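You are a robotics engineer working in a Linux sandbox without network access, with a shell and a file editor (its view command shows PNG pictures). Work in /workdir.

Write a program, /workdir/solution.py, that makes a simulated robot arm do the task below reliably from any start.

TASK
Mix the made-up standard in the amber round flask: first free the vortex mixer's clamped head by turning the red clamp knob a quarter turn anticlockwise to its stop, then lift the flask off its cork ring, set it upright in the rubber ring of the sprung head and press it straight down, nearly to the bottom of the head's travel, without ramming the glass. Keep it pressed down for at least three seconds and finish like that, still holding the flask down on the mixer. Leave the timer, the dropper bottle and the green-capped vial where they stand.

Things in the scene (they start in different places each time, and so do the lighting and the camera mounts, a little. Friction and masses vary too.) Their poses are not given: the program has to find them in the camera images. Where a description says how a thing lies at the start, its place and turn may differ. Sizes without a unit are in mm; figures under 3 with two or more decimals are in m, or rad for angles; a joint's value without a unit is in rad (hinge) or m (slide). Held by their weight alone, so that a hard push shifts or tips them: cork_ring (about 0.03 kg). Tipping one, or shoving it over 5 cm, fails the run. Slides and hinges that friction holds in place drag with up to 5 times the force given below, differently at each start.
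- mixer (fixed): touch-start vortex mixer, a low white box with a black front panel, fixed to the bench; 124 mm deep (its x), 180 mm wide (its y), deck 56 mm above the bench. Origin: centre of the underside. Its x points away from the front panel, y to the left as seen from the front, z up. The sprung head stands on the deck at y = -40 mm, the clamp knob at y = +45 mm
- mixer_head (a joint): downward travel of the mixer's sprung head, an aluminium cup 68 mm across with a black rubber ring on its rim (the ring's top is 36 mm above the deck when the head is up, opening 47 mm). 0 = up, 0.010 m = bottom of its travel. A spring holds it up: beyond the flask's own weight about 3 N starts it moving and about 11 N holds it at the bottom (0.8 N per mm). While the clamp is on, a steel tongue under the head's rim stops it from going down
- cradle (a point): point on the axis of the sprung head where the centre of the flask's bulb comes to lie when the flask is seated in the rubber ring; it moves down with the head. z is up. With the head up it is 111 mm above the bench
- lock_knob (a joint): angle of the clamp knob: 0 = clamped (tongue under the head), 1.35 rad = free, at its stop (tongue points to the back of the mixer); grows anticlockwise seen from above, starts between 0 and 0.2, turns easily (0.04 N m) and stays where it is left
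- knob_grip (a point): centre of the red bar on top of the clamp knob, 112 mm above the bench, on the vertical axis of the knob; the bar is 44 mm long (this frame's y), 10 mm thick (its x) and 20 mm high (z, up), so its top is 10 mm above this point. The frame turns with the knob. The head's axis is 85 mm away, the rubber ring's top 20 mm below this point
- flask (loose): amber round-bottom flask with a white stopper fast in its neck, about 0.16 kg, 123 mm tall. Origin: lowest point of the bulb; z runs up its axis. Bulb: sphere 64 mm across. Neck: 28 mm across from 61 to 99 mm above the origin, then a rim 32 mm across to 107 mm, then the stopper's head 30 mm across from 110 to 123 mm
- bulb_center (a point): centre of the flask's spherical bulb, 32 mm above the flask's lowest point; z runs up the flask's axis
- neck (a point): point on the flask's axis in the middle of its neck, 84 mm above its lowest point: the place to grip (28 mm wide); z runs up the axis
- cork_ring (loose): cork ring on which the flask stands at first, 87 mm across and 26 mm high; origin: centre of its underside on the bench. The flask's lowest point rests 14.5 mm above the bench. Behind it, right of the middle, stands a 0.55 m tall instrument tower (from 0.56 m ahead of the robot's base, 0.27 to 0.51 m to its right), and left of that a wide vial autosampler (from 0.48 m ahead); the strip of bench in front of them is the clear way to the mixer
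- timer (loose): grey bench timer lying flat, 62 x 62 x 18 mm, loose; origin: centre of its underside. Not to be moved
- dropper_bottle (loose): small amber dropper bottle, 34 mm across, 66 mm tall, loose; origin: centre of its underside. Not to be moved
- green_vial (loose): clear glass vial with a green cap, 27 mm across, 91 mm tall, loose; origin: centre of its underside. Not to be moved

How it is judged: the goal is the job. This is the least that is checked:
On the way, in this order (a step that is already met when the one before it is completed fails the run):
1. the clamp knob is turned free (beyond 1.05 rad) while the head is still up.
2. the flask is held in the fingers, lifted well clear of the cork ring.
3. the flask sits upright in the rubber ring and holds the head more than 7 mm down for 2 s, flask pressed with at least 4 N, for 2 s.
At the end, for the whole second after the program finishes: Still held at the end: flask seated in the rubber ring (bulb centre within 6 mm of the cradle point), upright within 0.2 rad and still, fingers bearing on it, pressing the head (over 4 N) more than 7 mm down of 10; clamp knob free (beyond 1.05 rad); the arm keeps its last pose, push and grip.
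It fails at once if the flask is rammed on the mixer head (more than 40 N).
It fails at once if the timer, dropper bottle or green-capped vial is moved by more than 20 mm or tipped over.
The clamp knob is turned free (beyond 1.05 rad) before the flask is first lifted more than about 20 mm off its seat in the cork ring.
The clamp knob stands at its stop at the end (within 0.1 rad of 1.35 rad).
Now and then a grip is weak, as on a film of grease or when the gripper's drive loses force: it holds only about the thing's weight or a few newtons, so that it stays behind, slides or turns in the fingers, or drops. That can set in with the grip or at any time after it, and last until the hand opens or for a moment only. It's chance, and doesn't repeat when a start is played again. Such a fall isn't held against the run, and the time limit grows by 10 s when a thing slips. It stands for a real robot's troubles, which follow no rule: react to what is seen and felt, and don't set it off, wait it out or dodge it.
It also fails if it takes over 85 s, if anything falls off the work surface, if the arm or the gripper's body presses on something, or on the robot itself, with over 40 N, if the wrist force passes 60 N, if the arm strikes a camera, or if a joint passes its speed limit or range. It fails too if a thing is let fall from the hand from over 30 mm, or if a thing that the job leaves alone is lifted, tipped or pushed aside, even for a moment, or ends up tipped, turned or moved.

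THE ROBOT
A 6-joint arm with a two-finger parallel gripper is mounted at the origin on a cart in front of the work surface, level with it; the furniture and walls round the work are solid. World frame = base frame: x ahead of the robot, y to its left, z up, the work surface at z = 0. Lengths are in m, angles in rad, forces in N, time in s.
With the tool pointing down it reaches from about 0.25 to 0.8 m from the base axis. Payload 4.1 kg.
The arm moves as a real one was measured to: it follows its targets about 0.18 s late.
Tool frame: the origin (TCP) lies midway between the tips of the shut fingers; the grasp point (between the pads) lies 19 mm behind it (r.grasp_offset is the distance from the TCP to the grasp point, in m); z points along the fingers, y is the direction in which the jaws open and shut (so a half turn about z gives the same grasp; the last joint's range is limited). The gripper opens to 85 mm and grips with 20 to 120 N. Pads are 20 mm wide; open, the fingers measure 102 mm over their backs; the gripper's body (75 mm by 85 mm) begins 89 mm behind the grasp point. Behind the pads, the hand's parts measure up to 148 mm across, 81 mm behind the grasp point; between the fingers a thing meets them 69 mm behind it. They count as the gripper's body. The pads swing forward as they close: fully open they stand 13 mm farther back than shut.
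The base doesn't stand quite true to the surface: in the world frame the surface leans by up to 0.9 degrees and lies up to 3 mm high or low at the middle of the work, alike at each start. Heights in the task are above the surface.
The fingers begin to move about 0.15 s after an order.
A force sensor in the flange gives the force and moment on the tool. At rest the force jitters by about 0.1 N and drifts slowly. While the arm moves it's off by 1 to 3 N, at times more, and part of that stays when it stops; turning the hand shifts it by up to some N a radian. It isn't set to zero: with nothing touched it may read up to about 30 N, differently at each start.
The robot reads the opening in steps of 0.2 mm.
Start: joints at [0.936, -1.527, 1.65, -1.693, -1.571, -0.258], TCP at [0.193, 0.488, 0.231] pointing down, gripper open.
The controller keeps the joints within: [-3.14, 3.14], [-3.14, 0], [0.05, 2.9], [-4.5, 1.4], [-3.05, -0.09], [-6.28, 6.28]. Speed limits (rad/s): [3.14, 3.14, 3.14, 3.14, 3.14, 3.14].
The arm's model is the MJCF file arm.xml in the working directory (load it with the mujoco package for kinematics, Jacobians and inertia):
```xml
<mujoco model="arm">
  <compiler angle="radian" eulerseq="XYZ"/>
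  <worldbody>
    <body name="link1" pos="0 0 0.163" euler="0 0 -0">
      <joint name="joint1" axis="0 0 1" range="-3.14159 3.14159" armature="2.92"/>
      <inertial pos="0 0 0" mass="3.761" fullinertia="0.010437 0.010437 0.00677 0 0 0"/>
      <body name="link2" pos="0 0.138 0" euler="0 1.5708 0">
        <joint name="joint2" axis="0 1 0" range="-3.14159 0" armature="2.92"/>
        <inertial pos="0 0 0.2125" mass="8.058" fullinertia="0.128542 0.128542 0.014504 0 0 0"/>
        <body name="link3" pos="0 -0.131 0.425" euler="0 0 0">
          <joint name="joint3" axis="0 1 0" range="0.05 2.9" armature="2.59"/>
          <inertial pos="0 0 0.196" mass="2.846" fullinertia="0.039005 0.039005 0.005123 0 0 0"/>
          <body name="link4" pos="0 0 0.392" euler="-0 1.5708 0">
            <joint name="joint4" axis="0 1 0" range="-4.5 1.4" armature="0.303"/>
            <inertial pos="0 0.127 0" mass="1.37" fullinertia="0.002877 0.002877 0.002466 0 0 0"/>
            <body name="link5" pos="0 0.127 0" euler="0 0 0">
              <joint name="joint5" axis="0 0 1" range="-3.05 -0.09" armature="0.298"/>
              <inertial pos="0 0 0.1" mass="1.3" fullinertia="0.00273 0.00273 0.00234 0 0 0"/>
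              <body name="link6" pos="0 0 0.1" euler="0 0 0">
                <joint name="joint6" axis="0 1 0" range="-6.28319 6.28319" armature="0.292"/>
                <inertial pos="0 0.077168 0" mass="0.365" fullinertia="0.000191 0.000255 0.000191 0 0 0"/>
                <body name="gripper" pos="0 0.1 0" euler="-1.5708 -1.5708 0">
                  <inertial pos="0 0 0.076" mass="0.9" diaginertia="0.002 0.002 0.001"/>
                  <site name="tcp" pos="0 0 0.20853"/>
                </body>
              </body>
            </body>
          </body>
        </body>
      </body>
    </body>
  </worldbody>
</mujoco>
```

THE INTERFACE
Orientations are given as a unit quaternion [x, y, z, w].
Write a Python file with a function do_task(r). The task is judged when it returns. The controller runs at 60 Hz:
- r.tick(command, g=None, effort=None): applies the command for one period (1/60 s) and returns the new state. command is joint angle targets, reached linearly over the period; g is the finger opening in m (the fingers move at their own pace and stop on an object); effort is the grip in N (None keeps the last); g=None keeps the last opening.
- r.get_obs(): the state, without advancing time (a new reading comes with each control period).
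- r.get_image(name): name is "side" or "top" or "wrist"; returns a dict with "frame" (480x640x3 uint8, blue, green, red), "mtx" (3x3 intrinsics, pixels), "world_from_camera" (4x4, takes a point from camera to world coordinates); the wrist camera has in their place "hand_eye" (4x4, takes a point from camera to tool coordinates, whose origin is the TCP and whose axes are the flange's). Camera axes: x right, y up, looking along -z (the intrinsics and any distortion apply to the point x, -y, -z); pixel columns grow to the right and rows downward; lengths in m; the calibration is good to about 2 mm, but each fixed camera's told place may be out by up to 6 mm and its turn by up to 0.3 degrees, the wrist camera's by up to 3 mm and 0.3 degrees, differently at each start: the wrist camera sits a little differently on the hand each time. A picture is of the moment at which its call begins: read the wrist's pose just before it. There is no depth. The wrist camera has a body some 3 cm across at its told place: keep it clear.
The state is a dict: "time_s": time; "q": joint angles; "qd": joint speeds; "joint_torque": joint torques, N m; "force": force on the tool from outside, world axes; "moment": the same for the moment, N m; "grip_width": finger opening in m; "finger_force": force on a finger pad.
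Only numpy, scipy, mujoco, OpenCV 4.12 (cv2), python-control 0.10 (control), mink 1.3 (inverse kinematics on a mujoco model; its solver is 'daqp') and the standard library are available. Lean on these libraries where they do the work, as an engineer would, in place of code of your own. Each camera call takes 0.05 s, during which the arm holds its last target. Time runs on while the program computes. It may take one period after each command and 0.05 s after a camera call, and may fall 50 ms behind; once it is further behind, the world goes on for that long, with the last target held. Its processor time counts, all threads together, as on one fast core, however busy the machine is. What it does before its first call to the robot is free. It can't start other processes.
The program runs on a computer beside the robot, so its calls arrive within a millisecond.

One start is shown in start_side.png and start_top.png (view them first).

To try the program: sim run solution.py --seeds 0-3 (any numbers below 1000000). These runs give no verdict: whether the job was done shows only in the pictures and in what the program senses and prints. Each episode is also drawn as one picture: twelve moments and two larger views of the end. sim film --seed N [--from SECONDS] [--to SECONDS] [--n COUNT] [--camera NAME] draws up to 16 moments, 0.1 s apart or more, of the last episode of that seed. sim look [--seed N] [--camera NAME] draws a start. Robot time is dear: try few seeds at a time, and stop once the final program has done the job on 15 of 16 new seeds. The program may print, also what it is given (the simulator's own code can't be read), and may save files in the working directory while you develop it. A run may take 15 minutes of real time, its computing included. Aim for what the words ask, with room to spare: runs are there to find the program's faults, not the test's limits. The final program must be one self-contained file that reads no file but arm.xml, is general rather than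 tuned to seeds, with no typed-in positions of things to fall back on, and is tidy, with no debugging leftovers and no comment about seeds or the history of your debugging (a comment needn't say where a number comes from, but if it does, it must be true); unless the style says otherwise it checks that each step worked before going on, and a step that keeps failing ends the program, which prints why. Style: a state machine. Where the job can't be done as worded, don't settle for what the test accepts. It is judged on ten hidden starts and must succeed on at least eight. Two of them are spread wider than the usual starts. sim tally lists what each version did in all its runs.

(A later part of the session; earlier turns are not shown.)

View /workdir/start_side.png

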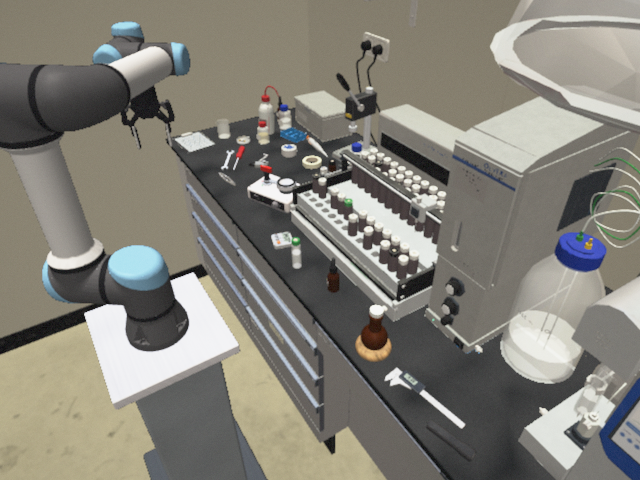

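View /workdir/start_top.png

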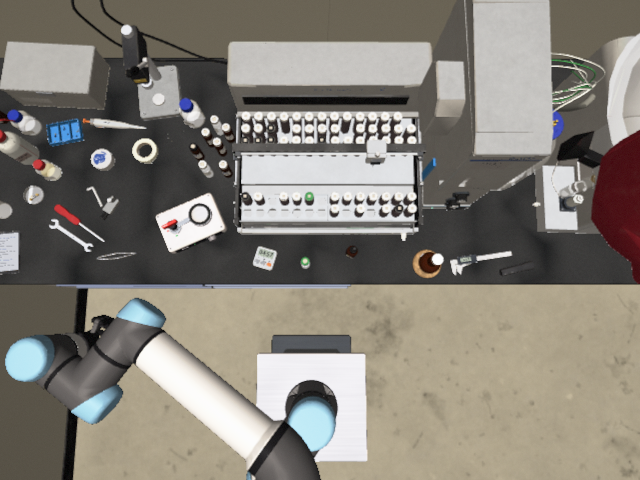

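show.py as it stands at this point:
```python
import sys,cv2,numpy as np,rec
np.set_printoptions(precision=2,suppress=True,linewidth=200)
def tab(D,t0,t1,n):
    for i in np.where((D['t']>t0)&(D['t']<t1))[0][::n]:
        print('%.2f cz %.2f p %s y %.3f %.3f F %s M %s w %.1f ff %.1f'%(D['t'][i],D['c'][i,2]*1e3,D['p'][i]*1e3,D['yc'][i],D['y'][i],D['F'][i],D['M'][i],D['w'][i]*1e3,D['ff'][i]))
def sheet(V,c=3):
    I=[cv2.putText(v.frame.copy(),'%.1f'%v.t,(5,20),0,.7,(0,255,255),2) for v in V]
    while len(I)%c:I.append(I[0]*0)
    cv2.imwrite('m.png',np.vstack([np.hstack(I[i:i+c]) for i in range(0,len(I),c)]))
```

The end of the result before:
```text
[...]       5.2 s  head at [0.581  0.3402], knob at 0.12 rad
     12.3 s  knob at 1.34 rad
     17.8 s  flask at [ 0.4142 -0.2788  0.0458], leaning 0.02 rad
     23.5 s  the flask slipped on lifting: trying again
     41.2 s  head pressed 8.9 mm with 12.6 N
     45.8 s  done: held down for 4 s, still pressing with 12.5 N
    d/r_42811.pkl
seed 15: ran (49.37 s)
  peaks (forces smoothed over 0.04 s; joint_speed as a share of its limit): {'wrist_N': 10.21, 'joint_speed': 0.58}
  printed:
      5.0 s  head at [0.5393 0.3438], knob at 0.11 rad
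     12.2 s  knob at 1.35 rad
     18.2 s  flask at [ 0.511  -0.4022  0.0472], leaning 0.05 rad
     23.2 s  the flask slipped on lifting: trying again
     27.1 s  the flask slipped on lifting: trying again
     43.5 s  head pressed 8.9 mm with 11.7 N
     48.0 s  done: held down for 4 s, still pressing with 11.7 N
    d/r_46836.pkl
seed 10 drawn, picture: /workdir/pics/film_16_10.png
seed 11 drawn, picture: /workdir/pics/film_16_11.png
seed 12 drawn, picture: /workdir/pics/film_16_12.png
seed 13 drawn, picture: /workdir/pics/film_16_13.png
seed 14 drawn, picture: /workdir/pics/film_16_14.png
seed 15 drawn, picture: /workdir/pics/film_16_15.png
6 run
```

```bash
cd /workdir; python - <<'E'
from show import *
for n,a,b in [('47805',22.1,23.3),('67686',21.9,23),('42811',22.4,26.8),('46836',22.6,23.7),('46836',26.6,27.5)]:
    D,V=rec.load(f'd/r_{n}.pkl'); print(n); tab(D,a,b,7)
sheet(V[5:11])
E
```

View /workdir/m.png

View /workdir/pics/film_16_15.png

```text
47805
22.12 cz 72.04 p [ 422.19 -243.24   71.99] y 3.142 3.142 F [ 8.72 21.36 -5.52] M [-0.75  0.34  0.02] w 32.5 ff 0.0
22.23 cz 72.04 p [ 422.28 -243.27   72.17] y 3.142 3.142 F [ 8.27 22.03 -3.13] M [-0.55  0.37  0.01] w 28.1 ff 58.7
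22.40 cz 72.05 p [ 422.26 -243.27   72.16] y 3.142 3.142 F [ 8.43 21.57 -5.66] M [-0.72  0.32  0.  ] w 28.3 ff 45.7
22.52 cz 72.07 p [ 422.17 -243.21   72.03] y 3.142 3.142 F [ 8.78 21.23 -5.89] M [-0.73  0.32  0.02] w 29.5 ff 10.0
22.63 cz 72.07 p [ 422.17 -243.21   72.03] y 3.142 3.142 F [ 8.77 21.42 -6.  ] M [-0.74  0.33  0.02] w 29.5 ff 9.8
22.75 cz 72.07 p [ 422.17 -243.21   72.04] y 3.142 3.142 F [ 8.59 21.24 -6.18] M [-0.73  0.34  0.03] w 29.5 ff 9.8
22.87 cz 72.07 p [ 422.17 -243.21   72.04] y 3.142 3.142 F [ 9.05 21.28 -6.25] M [-0.75  0.33  0.02] w 29.5 ff 9.8
22.98 cz 72.07 p [ 422.16 -243.21   72.04] y 3.142 3.142 F [ 8.65 21.18 -6.24] M [-0.73  0.32  0.02] w 29.5 ff 9.7
23.10 cz 72.07 p [ 422.16 -243.21   72.04] y 3.142 3.142 F [ 8.83 21.27 -6.3 ] M [-0.75  0.32  0.02] w 29.5 ff 9.7
23.22 cz 72.07 p [ 422.16 -243.21   72.04] y 3.142 3.142 F [ 8.44 21.14 -6.26] M [-0.74  0.33  0.01] w 29.5 ff 9.7
67686
21.92 cz 71.77 p [ 407.91 -198.93   71.72] y 3.142 3.142 F [-0.69 35.28 11.32] M [ 0.06 -0.28  1.04] w 30.2 ff 0.7
22.03 cz 71.77 p [ 408.   -198.98   71.89] y 3.142 3.142 F [-0.42 35.49 13.65] M [ 0.14 -0.25  1.05] w 28.1 ff 58.7
22.20 cz 71.79 p [ 407.95 -198.99   71.85] y 3.142 3.142 F [-0.29 34.6  10.94] M [-0.09 -0.3   1.05] w 29.0 ff 22.7
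22.32 cz 71.79 p [ 407.91 -198.96   71.8 ] y 3.142 3.142 F [-0.01 34.84 11.31] M [-0.08 -0.32  1.04] w 29.2 ff 15.1
22.43 cz 71.79 p [ 407.91 -198.95   71.8 ] y 3.142 3.142 F [-0.09 35.18 11.43] M [-0.08 -0.32  1.03] w 29.2 ff 15.1
22.55 cz 71.79 p [ 407.9  -198.95   71.8 ] y 3.142 3.142 F [-0.11 34.78 11.21] M [-0.07 -0.32  1.05] w 29.2 ff 15.1
22.67 cz 71.79 p [ 407.9  -198.95   71.8 ] y 3.142 3.142 F [-0.34 34.94 11.36] M [-0.07 -0.31  1.05] w 29.2 ff 15.1
22.78 cz 71.79 p [ 407.91 -198.95   71.8 ] y 3.142 3.142 F [-0.18 35.02 11.1 ] M [-0.08 -0.31  1.05] w 29.2 ff 15.1
22.90 cz 71.79 p [ 407.91 -198.95   71.8 ] y 3.142 3.142 F [-0.31 35.05 11.13] M [-0.08 -0.32  1.04] w 29.2 ff 15.1
42811
22.42 cz 71.99 p [ 413.72 -278.8    72.12] y 3.142 3.142 F [11.64  9.13 -2.68] M [0.17 0.19 0.28] w 28.1 ff 58.8
22.58 cz 72.58 p [ 413.72 -278.79   72.12] y 3.142 3.142 F [11.5   9.32 -2.99] M [0.18 0.19 0.27] w 28.1 ff 58.8
22.70 cz 76.34 p [ 413.61 -278.65   72.47] y 3.142 3.142 F [12.24  8.79 -5.95] M [0.   0.19 0.28] w 28.1 ff 59.0
22.82 cz 82.99 p [ 413.6  -278.62   74.95] y 3.142 3.142 F [11.6   8.91 -5.98] M [0.   0.19 0.27] w 28.1 ff 59.0
22.93 cz 89.65 p [ 413.79 -278.68   80.1 ] y 3.142 3.142 F [11.76  8.17 -6.77] M [0.02 0.18 0.27] w 28.1 ff 59.0
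23.05 cz 93.41 p [ 414.04 -278.76   86.22] y 3.142 3.142 F [11.26  8.68 -6.32] M [0.03 0.14 0.26] w 28.1 ff 59.0
23.17 cz 94.00 p [ 414.23 -278.79   90.86] y 3.142 3.142 F [11.93  9.17 -5.91] M [0.   0.13 0.28] w 28.1 ff 59.0
23.28 cz 94.00 p [ 414.27 -278.77   92.97] y 3.142 3.142 F [11.6   8.68 -6.19] M [0.02 0.14 0.27] w 28.1 ff 59.0
23.40 cz 94.00 p [ 414.26 -278.74   93.63] y 3.142 3.142 F [11.81  8.46 -6.31] M [0.02 0.14 0.27] w 28.1 ff 59.0
23.57 cz 94.14 p [ 414.25 -278.74   93.89] y 3.142 3.142 F [11.8   8.98 -5.99] M [0.01 0.14 0.26] w 29.2 ff 11.9
23.68 cz 94.14 p [ 414.3  -278.78   94.06] y 3.142 3.142 F [12.03  8.57 -5.42] M [0.03 0.09 0.27] w 29.2 ff 8.7
23.80 cz 94.14 p [ 414.28 -278.77   94.1 ] y 3.142 3.142 F [11.4   8.82 -5.48] M [0.04 0.11 0.28] w 29.2 ff 10.7
23.92 cz 94.14 p [ 414.28 -278.76   94.1 ] y 3.142 3.142 F [11.67  8.71 -5.7 ] M [0.02 0.1  0.27] w 29.0 ff 11.7
24.03 cz 94.14 p [ 414.28 -278.76   94.11] y 3.142 3.142 F [11.61  8.5  -5.52] M [0.03 0.1  0.27] w 29.0 ff 11.7
24.20 cz 92.94 p [ 414.29 -278.77   94.04] y 3.142 3.142 F [11.91  8.86 -4.79] M [0.06 0.12 0.27] w 29.0 ff 11.7
24.32 cz 91.54 p [ 414.35 -278.84   93.43] y 3.142 3.142 F [11.24  8.57 -4.07] M [0.05 0.12 0.27] w 29.0 ff 11.9
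24.43 cz 90.14 p [ 414.35 -278.84   92.25] y 3.142 3.142 F [11.53  8.57 -3.61] M [0.05 0.13 0.27] w 29.0 ff 12.2
24.55 cz 88.74 p [ 414.34 -278.83   90.91] y 3.142 3.142 F [11.31  8.67 -3.12] M [0.04 0.13 0.28] w 29.0 ff 12.5
24.67 cz 87.34 p [ 414.35 -278.84   89.54] y 3.142 3.142 F [11.8   8.03 -3.24] M [0.04 0.13 0.28] w 29.0 ff 12.8
24.78 cz 85.94 p [ 414.34 -278.84   88.14] y 3.142 3.142 F [11.84  8.92 -3.47] M [0.04 0.13 0.28] w 29.0 ff 13.2
24.90 cz 84.54 p [ 414.34 -278.84   86.74] y 3.142 3.142 F [11.64  9.18 -2.56] M [0.03 0.13 0.28] w 29.0 ff 13.6
25.02 cz 83.14 p [ 414.34 -278.84   85.34] y 3.142 3.142 F [11.35  9.83 -3.55] M [0.01 0.13 0.27] w 29.2 ff 12.2
25.13 cz 81.74 p [ 414.34 -278.84   83.93] y 3.142 3.142 F [11.51  8.98 -3.62] M [0.03 0.15 0.26] w 29.2 ff 11.8
25.25 cz 80.34 p [ 414.34 -278.83   82.53] y 3.142 3.142 F [11.32  9.16 -3.62] M [0.03 0.13 0.27] w 29.2 ff 11.8
25.37 cz 78.94 p [ 414.34 -278.83   81.13] y 3.142 3.142 F [10.96  8.49 -4.13] M [0.04 0.12 0.27] w 29.2 ff 11.8
25.48 cz 77.54 p [ 414.35 -278.83   79.74] y 3.142 3.142 F [11.48  8.84 -3.99] M [0.05 0.13 0.27] w 29.2 ff 11.8
25.60 cz 76.14 p [ 414.34 -278.84   78.33] y 3.142 3.142 F [10.99  8.95 -3.94] M [0.04 0.14 0.26] w 29.2 ff 11.8
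25.72 cz 74.74 p [ 414.34 -278.84   76.93] y 3.142 3.142 F [11.05  9.15 -3.73] M [0.03 0.14 0.28] w 29.2 ff 11.8
25.83 cz 73.34 p [ 414.33 -278.84   75.53] y 3.142 3.142 F [10.42  9.25 -3.23] M [0.04 0.13 0.27] w 29.2 ff 11.8
25.95 cz 71.94 p [ 414.34 -278.84   74.13] y 3.142 3.142 F [11.64  9.38 -3.35] M [0.04 0.13 0.28] w 29.2 ff 11.8
26.07 cz 70.54 p [ 414.34 -278.83   72.73] y 3.142 3.142 F [11.44  8.64 -3.18] M [0.04 0.14 0.28] w 29.2 ff 11.8
26.18 cz 71.73 p [ 414.4  -278.87   71.41] y 3.142 3.142 F [11.71  9.85  1.3 ] M [0.28 0.18 0.27] w 29.2 ff 12.3
26.30 cz 71.73 p [ 414.49 -278.9    71.46] y 3.142 3.142 F [12.1   9.72 -0.96] M [0.29 0.15 0.29] w 29.5 ff 10.9
26.42 cz 71.73 p [ 414.43 -278.86   71.66] y 3.142 3.142 F [12.46  8.87 -3.13] M [0.16 0.12 0.28] w 29.5 ff 9.9
26.53 cz 71.73 p [ 414.38 -278.85   71.73] y 3.142 3.142 F [11.97  8.58 -4.3 ] M [0.02 0.14 0.28] w 32.9 ff 0.0
26.65 cz 71.73 p [ 414.35 -278.83   71.72] y 3.142 3.142 F [11.96  8.4  -4.29] M [0.01 0.15 0.28] w 50.3 ff 0.0
26.77 cz 71.73 p [ 414.35 -278.84   71.73] y 3.142 3.142 F [12.13  8.18 -4.36] M [0.01 0.14 0.28] w 55.0 ff 0.0
46836
22.62 cz 73.70 p [ 509.74 -402.22   73.62] y 3.142 3.142 F [-6.83 -5.06  8.35] M [-0.01  0.14  0.01] w 36.0 ff 0.0
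22.73 cz 73.70 p [ 509.82 -402.23   73.83] y 3.142 3.142 F [-7.33 -4.61  9.81] M [0.18 0.15 0.03] w 28.1 ff 58.8
22.85 cz 73.70 p [ 509.8  -402.22   73.84] y 3.142 3.142 F [-7.32 -4.25  9.68] M [0.15 0.14 0.02] w 28.1 ff 58.8
23.02 cz 73.72 p [ 509.72 -402.17   73.68] y 3.142 3.142 F [-6.92 -4.6   8.13] M [0.01 0.13 0.01] w 29.5 ff 7.3
23.13 cz 73.72 p [ 509.73 -402.17   73.68] y 3.142 3.142 F [-7.17 -4.8   7.85] M [-0.    0.12 -0.01] w 29.5 ff 6.6
23.25 cz 73.72 p [ 509.73 -402.18   73.69] y 3.142 3.142 F [-6.93 -4.74  7.87] M [0.01 0.12 0.  ] w 29.5 ff 6.5
23.37 cz 73.72 p [ 509.72 -402.17   73.69] y 3.142 3.142 F [-6.94 -4.63  7.96] M [0.01 0.13 0.  ] w 29.5 ff 6.5
23.48 cz 73.72 p [ 509.72 -402.17   73.69] y 3.142 3.142 F [-6.84 -4.6   7.94] M [0.01 0.11 0.01] w 29.5 ff 6.5
23.60 cz 73.72 p [ 509.72 -402.18   73.69] y 3.142 3.142 F [-6.96 -4.75  7.77] M [ 0.01  0.11 -0.01] w 29.5 ff 6.5
46836
26.62 cz 73.62 p [ 508.52 -402.03   73.76] y 3.142 3.142 F [-7.33 -5.23  9.29] M [-0.03  0.06  0.01] w 28.1 ff 58.8
26.78 cz 73.64 p [ 508.51 -402.     73.73] y 3.142 3.142 F [-6.98 -4.91  7.66] M [-0.04  0.07  0.02] w 28.5 ff 32.1
26.90 cz 73.70 p [ 508.46 -401.94   73.62] y 3.142 3.142 F [-6.63 -4.99  7.55] M [-0.05  0.06  0.  ] w 29.5 ff 7.3
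27.02 cz 73.70 p [ 508.45 -401.93   73.63] y 3.142 3.142 F [-6.23 -4.68  7.52] M [-0.05  0.06 -0.  ] w 29.5 ff 7.1
27.13 cz 73.70 p [ 508.44 -401.93   73.65] y 3.142 3.142 F [-6.75 -4.9   7.66] M [-0.04  0.05  0.01] w 29.5 ff 7.1
27.25 cz 73.70 p [ 508.45 -401.93   73.65] y 3.142 3.142 F [-6.81 -5.09  7.51] M [-0.04  0.05  0.01] w 29.5 ff 7.1
27.37 cz 73.70 p [ 508.44 -401.93   73.64] y 3.142 3.142 F [-6.44 -5.02  7.37] M [-0.05  0.06  0.  ] w 29.5 ff 7.1
27.48 cz 73.70 p [ 508.45 -401.92   73.64] y 3.142 3.142 F [-6.82 -4.72  7.35] M [-0.03  0.05 -0.  ] w 29.5 ff 7.1
```

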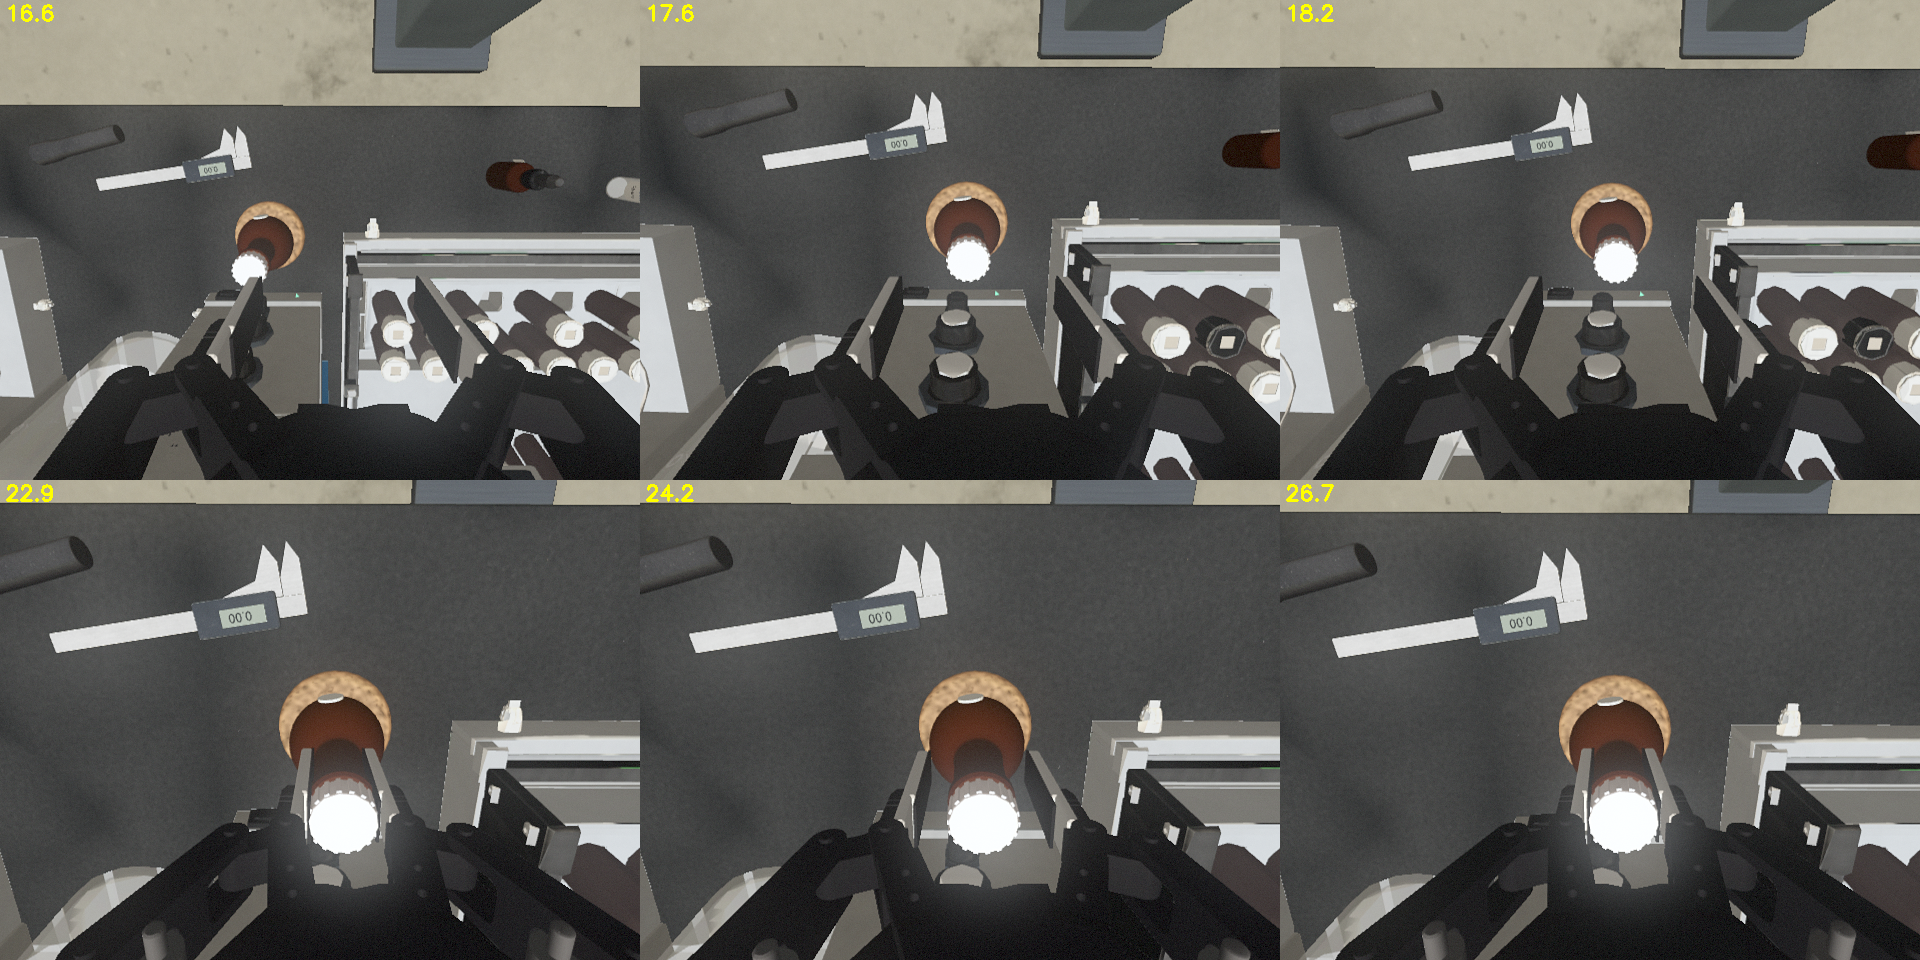

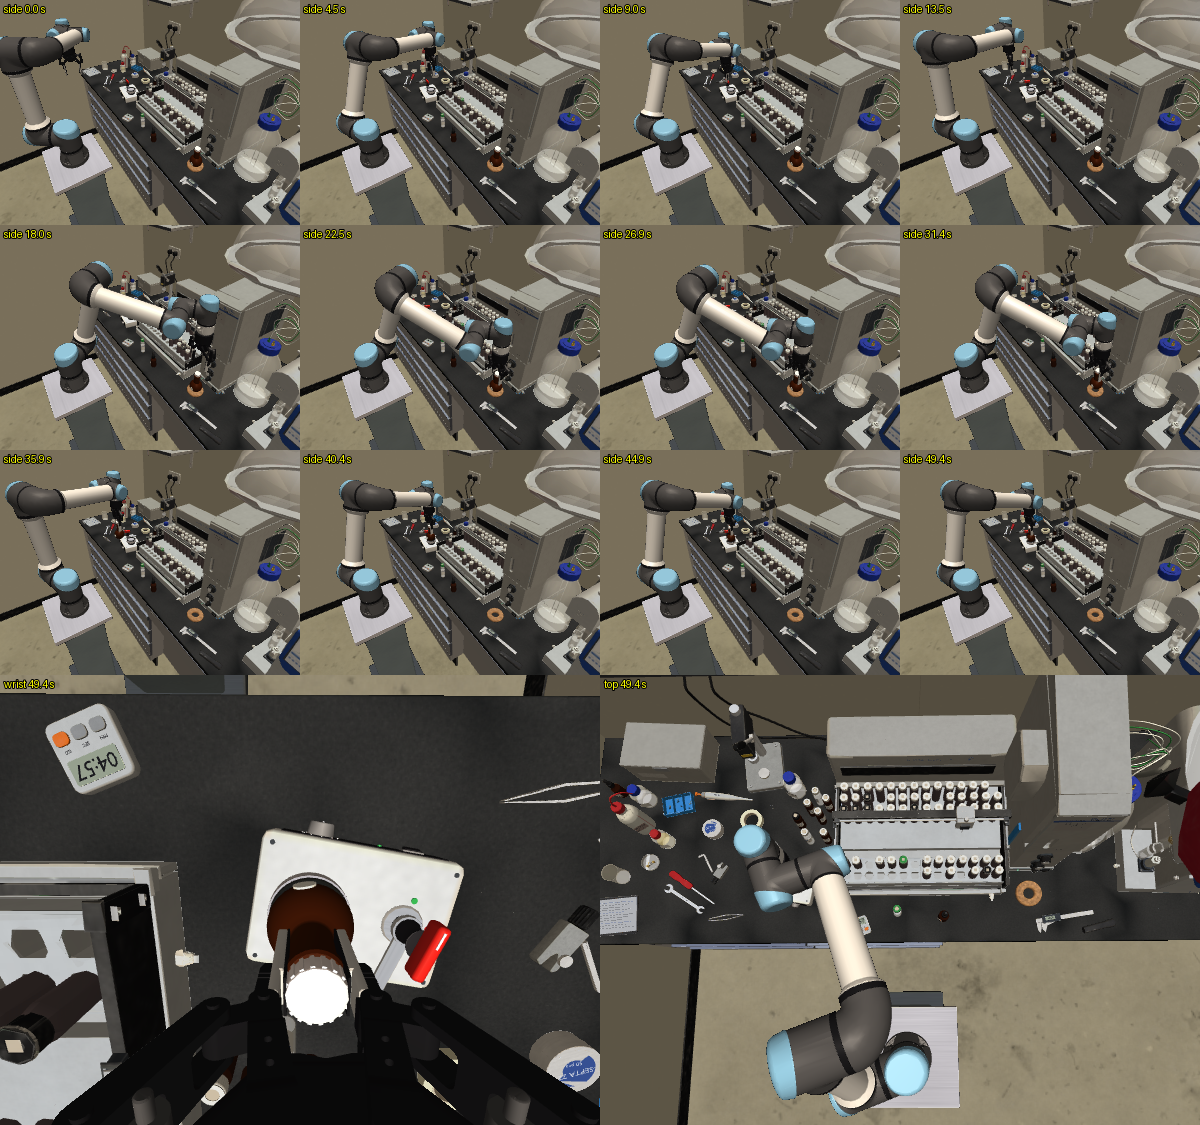

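```bash
cd /workdir; python - <<'E'
from show import *
D,V=rec.load('d/r_42811.pkl'); tab(D,23.35,24.2,1)
sheet([v for v in V if 22<v.t<31])
E
```

View /workdir/m.png

```text
23.37 cz 94.00 p [ 414.26 -278.74   93.51] y 3.142 3.142 F [11.61  8.73 -5.86] M [0.02 0.14 0.27] w 28.1 ff 59.0
23.38 cz 94.00 p [ 414.26 -278.74   93.58] y 3.142 3.142 F [11.81  8.35 -6.46] M [0.02 0.13 0.27] w 28.1 ff 59.0
23.40 cz 94.00 p [ 414.26 -278.74   93.63] y 3.142 3.142 F [11.81  8.46 -6.31] M [0.02 0.14 0.27] w 28.1 ff 59.0
23.47 cz 94.00 p [ 414.25 -278.73   93.77] y 3.142 3.142 F [11.56  8.58 -6.42] M [0.03 0.12 0.28] w 28.1 ff 59.1
23.48 cz 94.04 p [ 414.25 -278.74   93.79] y 3.142 3.142 F [11.21  8.59 -6.12] M [0.04 0.13 0.26] w 28.5 ff 31.9
23.50 cz 94.14 p [ 414.25 -278.74   93.81] y 3.142 3.142 F [11.59  8.75 -6.26] M [0.03 0.13 0.27] w 29.0 ff 19.7
23.52 cz 94.14 p [ 414.26 -278.74   93.83] y 3.142 3.142 F [11.58  8.74 -6.08] M [0.02 0.14 0.28] w 29.2 ff 15.8
23.53 cz 94.14 p [ 414.25 -278.74   93.85] y 3.142 3.142 F [11.9   8.69 -6.25] M [0.02 0.14 0.27] w 29.2 ff 14.1
23.55 cz 94.14 p [ 414.25 -278.74   93.86] y 3.142 3.142 F [11.9   8.81 -6.11] M [0.02 0.14 0.28] w 29.2 ff 12.4
23.57 cz 94.14 p [ 414.25 -278.74   93.89] y 3.142 3.142 F [11.8   8.98 -5.99] M [0.01 0.14 0.26] w 29.2 ff 11.9
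23.58 cz 94.14 p [ 414.25 -278.74   93.91] y 3.142 3.142 F [11.93  8.58 -5.82] M [0.01 0.14 0.27] w 29.2 ff 11.4
23.60 cz 94.14 p [ 414.25 -278.74   93.93] y 3.142 3.142 F [11.97  8.54 -5.97] M [0.03 0.13 0.27] w 29.2 ff 10.8
23.62 cz 94.14 p [ 414.25 -278.74   93.96] y 3.142 3.142 F [11.64  8.34 -5.95] M [0.02 0.14 0.28] w 29.2 ff 10.0
23.63 cz 94.14 p [ 414.26 -278.74   93.97] y 3.142 3.142 F [11.64  8.76 -5.67] M [0.02 0.14 0.27] w 29.2 ff 9.0
23.65 cz 94.14 p [ 414.25 -278.75   93.99] y 3.142 3.142 F [11.32  8.85 -4.59] M [0.04 0.18 0.27] w 29.2 ff 8.8
23.67 cz 94.14 p [ 414.27 -278.77   94.03] y 3.142 3.142 F [11.92  8.94 -4.65] M [0.04 0.09 0.27] w 29.2 ff 8.7
23.68 cz 94.14 p [ 414.3  -278.78   94.06] y 3.142 3.142 F [12.03  8.57 -5.42] M [0.03 0.09 0.27] w 29.2 ff 8.7
23.70 cz 94.14 p [ 414.29 -278.78   94.07] y 3.142 3.142 F [12.06  8.8  -5.42] M [0.03 0.11 0.28] w 29.2 ff 8.7
23.72 cz 94.14 p [ 414.29 -278.77   94.08] y 3.142 3.142 F [11.66  8.89 -5.72] M [0.03 0.11 0.27] w 29.2 ff 8.7
23.73 cz 94.14 p [ 414.29 -278.77   94.08] y 3.142 3.142 F [11.91  8.63 -5.7 ] M [0.03 0.11 0.28] w 29.2 ff 8.7
23.75 cz 94.14 p [ 414.28 -278.77   94.09] y 3.142 3.142 F [11.66  8.78 -5.5 ] M [0.02 0.11 0.27] w 29.2 ff 8.7
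23.77 cz 94.14 p [ 414.29 -278.76   94.09] y 3.142 3.142 F [11.85  8.56 -5.83] M [0.02 0.12 0.26] w 29.2 ff 8.7
23.78 cz 94.14 p [ 414.28 -278.76   94.08] y 3.142 3.142 F [11.96  8.64 -5.38] M [0.03 0.11 0.28] w 29.2 ff 10.0
23.80 cz 94.14 p [ 414.28 -278.77   94.1 ] y 3.142 3.142 F [11.4   8.82 -5.48] M [0.04 0.11 0.28] w 29.2 ff 10.7
23.82 cz 94.14 p [ 414.28 -278.76   94.1 ] y 3.142 3.142 F [11.72  8.69 -5.7 ] M [0.03 0.11 0.27] w 29.0 ff 11.2
23.83 cz 94.14 p [ 414.28 -278.77   94.1 ] y 3.142 3.142 F [11.65  8.73 -5.58] M [0.03 0.11 0.28] w 29.0 ff 11.4
23.85 cz 94.14 p [ 414.28 -278.77   94.1 ] y 3.142 3.142 F [11.78  8.77 -5.46] M [0.02 0.11 0.27] w 29.0 ff 11.6
23.87 cz 94.14 p [ 414.28 -278.77   94.11] y 3.142 3.142 F [11.73  8.69 -5.43] M [0.03 0.12 0.27] w 29.0 ff 11.7
23.88 cz 94.14 p [ 414.28 -278.76   94.1 ] y 3.142 3.142 F [11.53  8.58 -5.15] M [0.03 0.1  0.28] w 29.0 ff 11.7
23.90 cz 94.14 p [ 414.29 -278.76   94.1 ] y 3.142 3.142 F [11.82  8.68 -5.49] M [0.02 0.12 0.28] w 29.0 ff 11.7
23.92 cz 94.14 p [ 414.28 -278.76   94.1 ] y 3.142 3.142 F [11.67  8.71 -5.7 ] M [0.02 0.1  0.27] w 29.0 ff 11.7
23.93 cz 94.14 p [ 414.28 -278.76   94.11] y 3.142 3.142 F [11.75  8.67 -5.25] M [0.04 0.1  0.28] w 29.0 ff 11.7
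23.95 cz 94.14 p [ 414.28 -278.76   94.11] y 3.142 3.142 F [11.36  8.68 -5.4 ] M [0.02 0.11 0.28] w 29.0 ff 11.7
23.97 cz 94.14 p [ 414.28 -278.76   94.11] y 3.142 3.142 F [11.9   8.5  -5.51] M [0.02 0.11 0.27] w 29.0 ff 11.7
23.98 cz 94.14 p [ 414.28 -278.76   94.11] y 3.142 3.142 F [11.8   8.64 -5.44] M [0.02 0.11 0.28] w 29.0 ff 11.7
24.00 cz 94.14 p [ 414.28 -278.76   94.11] y 3.142 3.142 F [11.63  8.47 -5.49] M [0.03 0.11 0.27] w 29.0 ff 11.7
24.02 cz 94.14 p [ 414.28 -278.75   94.1 ] y 3.142 3.142 F [11.56  8.7  -5.47] M [0.02 0.11 0.28] w 29.0 ff 11.7
24.03 cz 94.14 p [ 414.28 -278.76   94.11] y 3.142 3.142 F [11.61  8.5  -5.52] M [0.03 0.1  0.27] w 29.0 ff 11.7
24.05 cz 94.14 p [ 414.28 -278.77   94.11] y 3.142 3.142 F [11.92  8.7  -5.48] M [0.01 0.1  0.27] w 29.0 ff 11.7
24.12 cz 93.94 p [ 414.28 -278.76   94.11] y 3.142 3.142 F [11.74  8.79 -5.55] M [0.02 0.1  0.27] w 29.0 ff 11.7
24.13 cz 93.74 p [ 414.28 -278.76   94.11] y 3.142 3.142 F [11.68  8.58 -5.68] M [0.02 0.12 0.28] w 29.0 ff 11.7
24.15 cz 93.54 p [ 414.28 -278.76   94.11] y 3.142 3.142 F [11.58  8.73 -5.47] M [0.03 0.11 0.26] w 29.0 ff 11.7
24.17 cz 93.34 p [ 414.28 -278.76   94.1 ] y 3.142 3.142 F [11.74  8.71 -5.39] M [0.04 0.11 0.28] w 29.0 ff 11.7
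24.18 cz 93.14 p [ 414.29 -278.77   94.08] y 3.142 3.142 F [11.51  8.51 -5.18] M [0.04 0.11 0.27] w 29.0 ff 11.7
```

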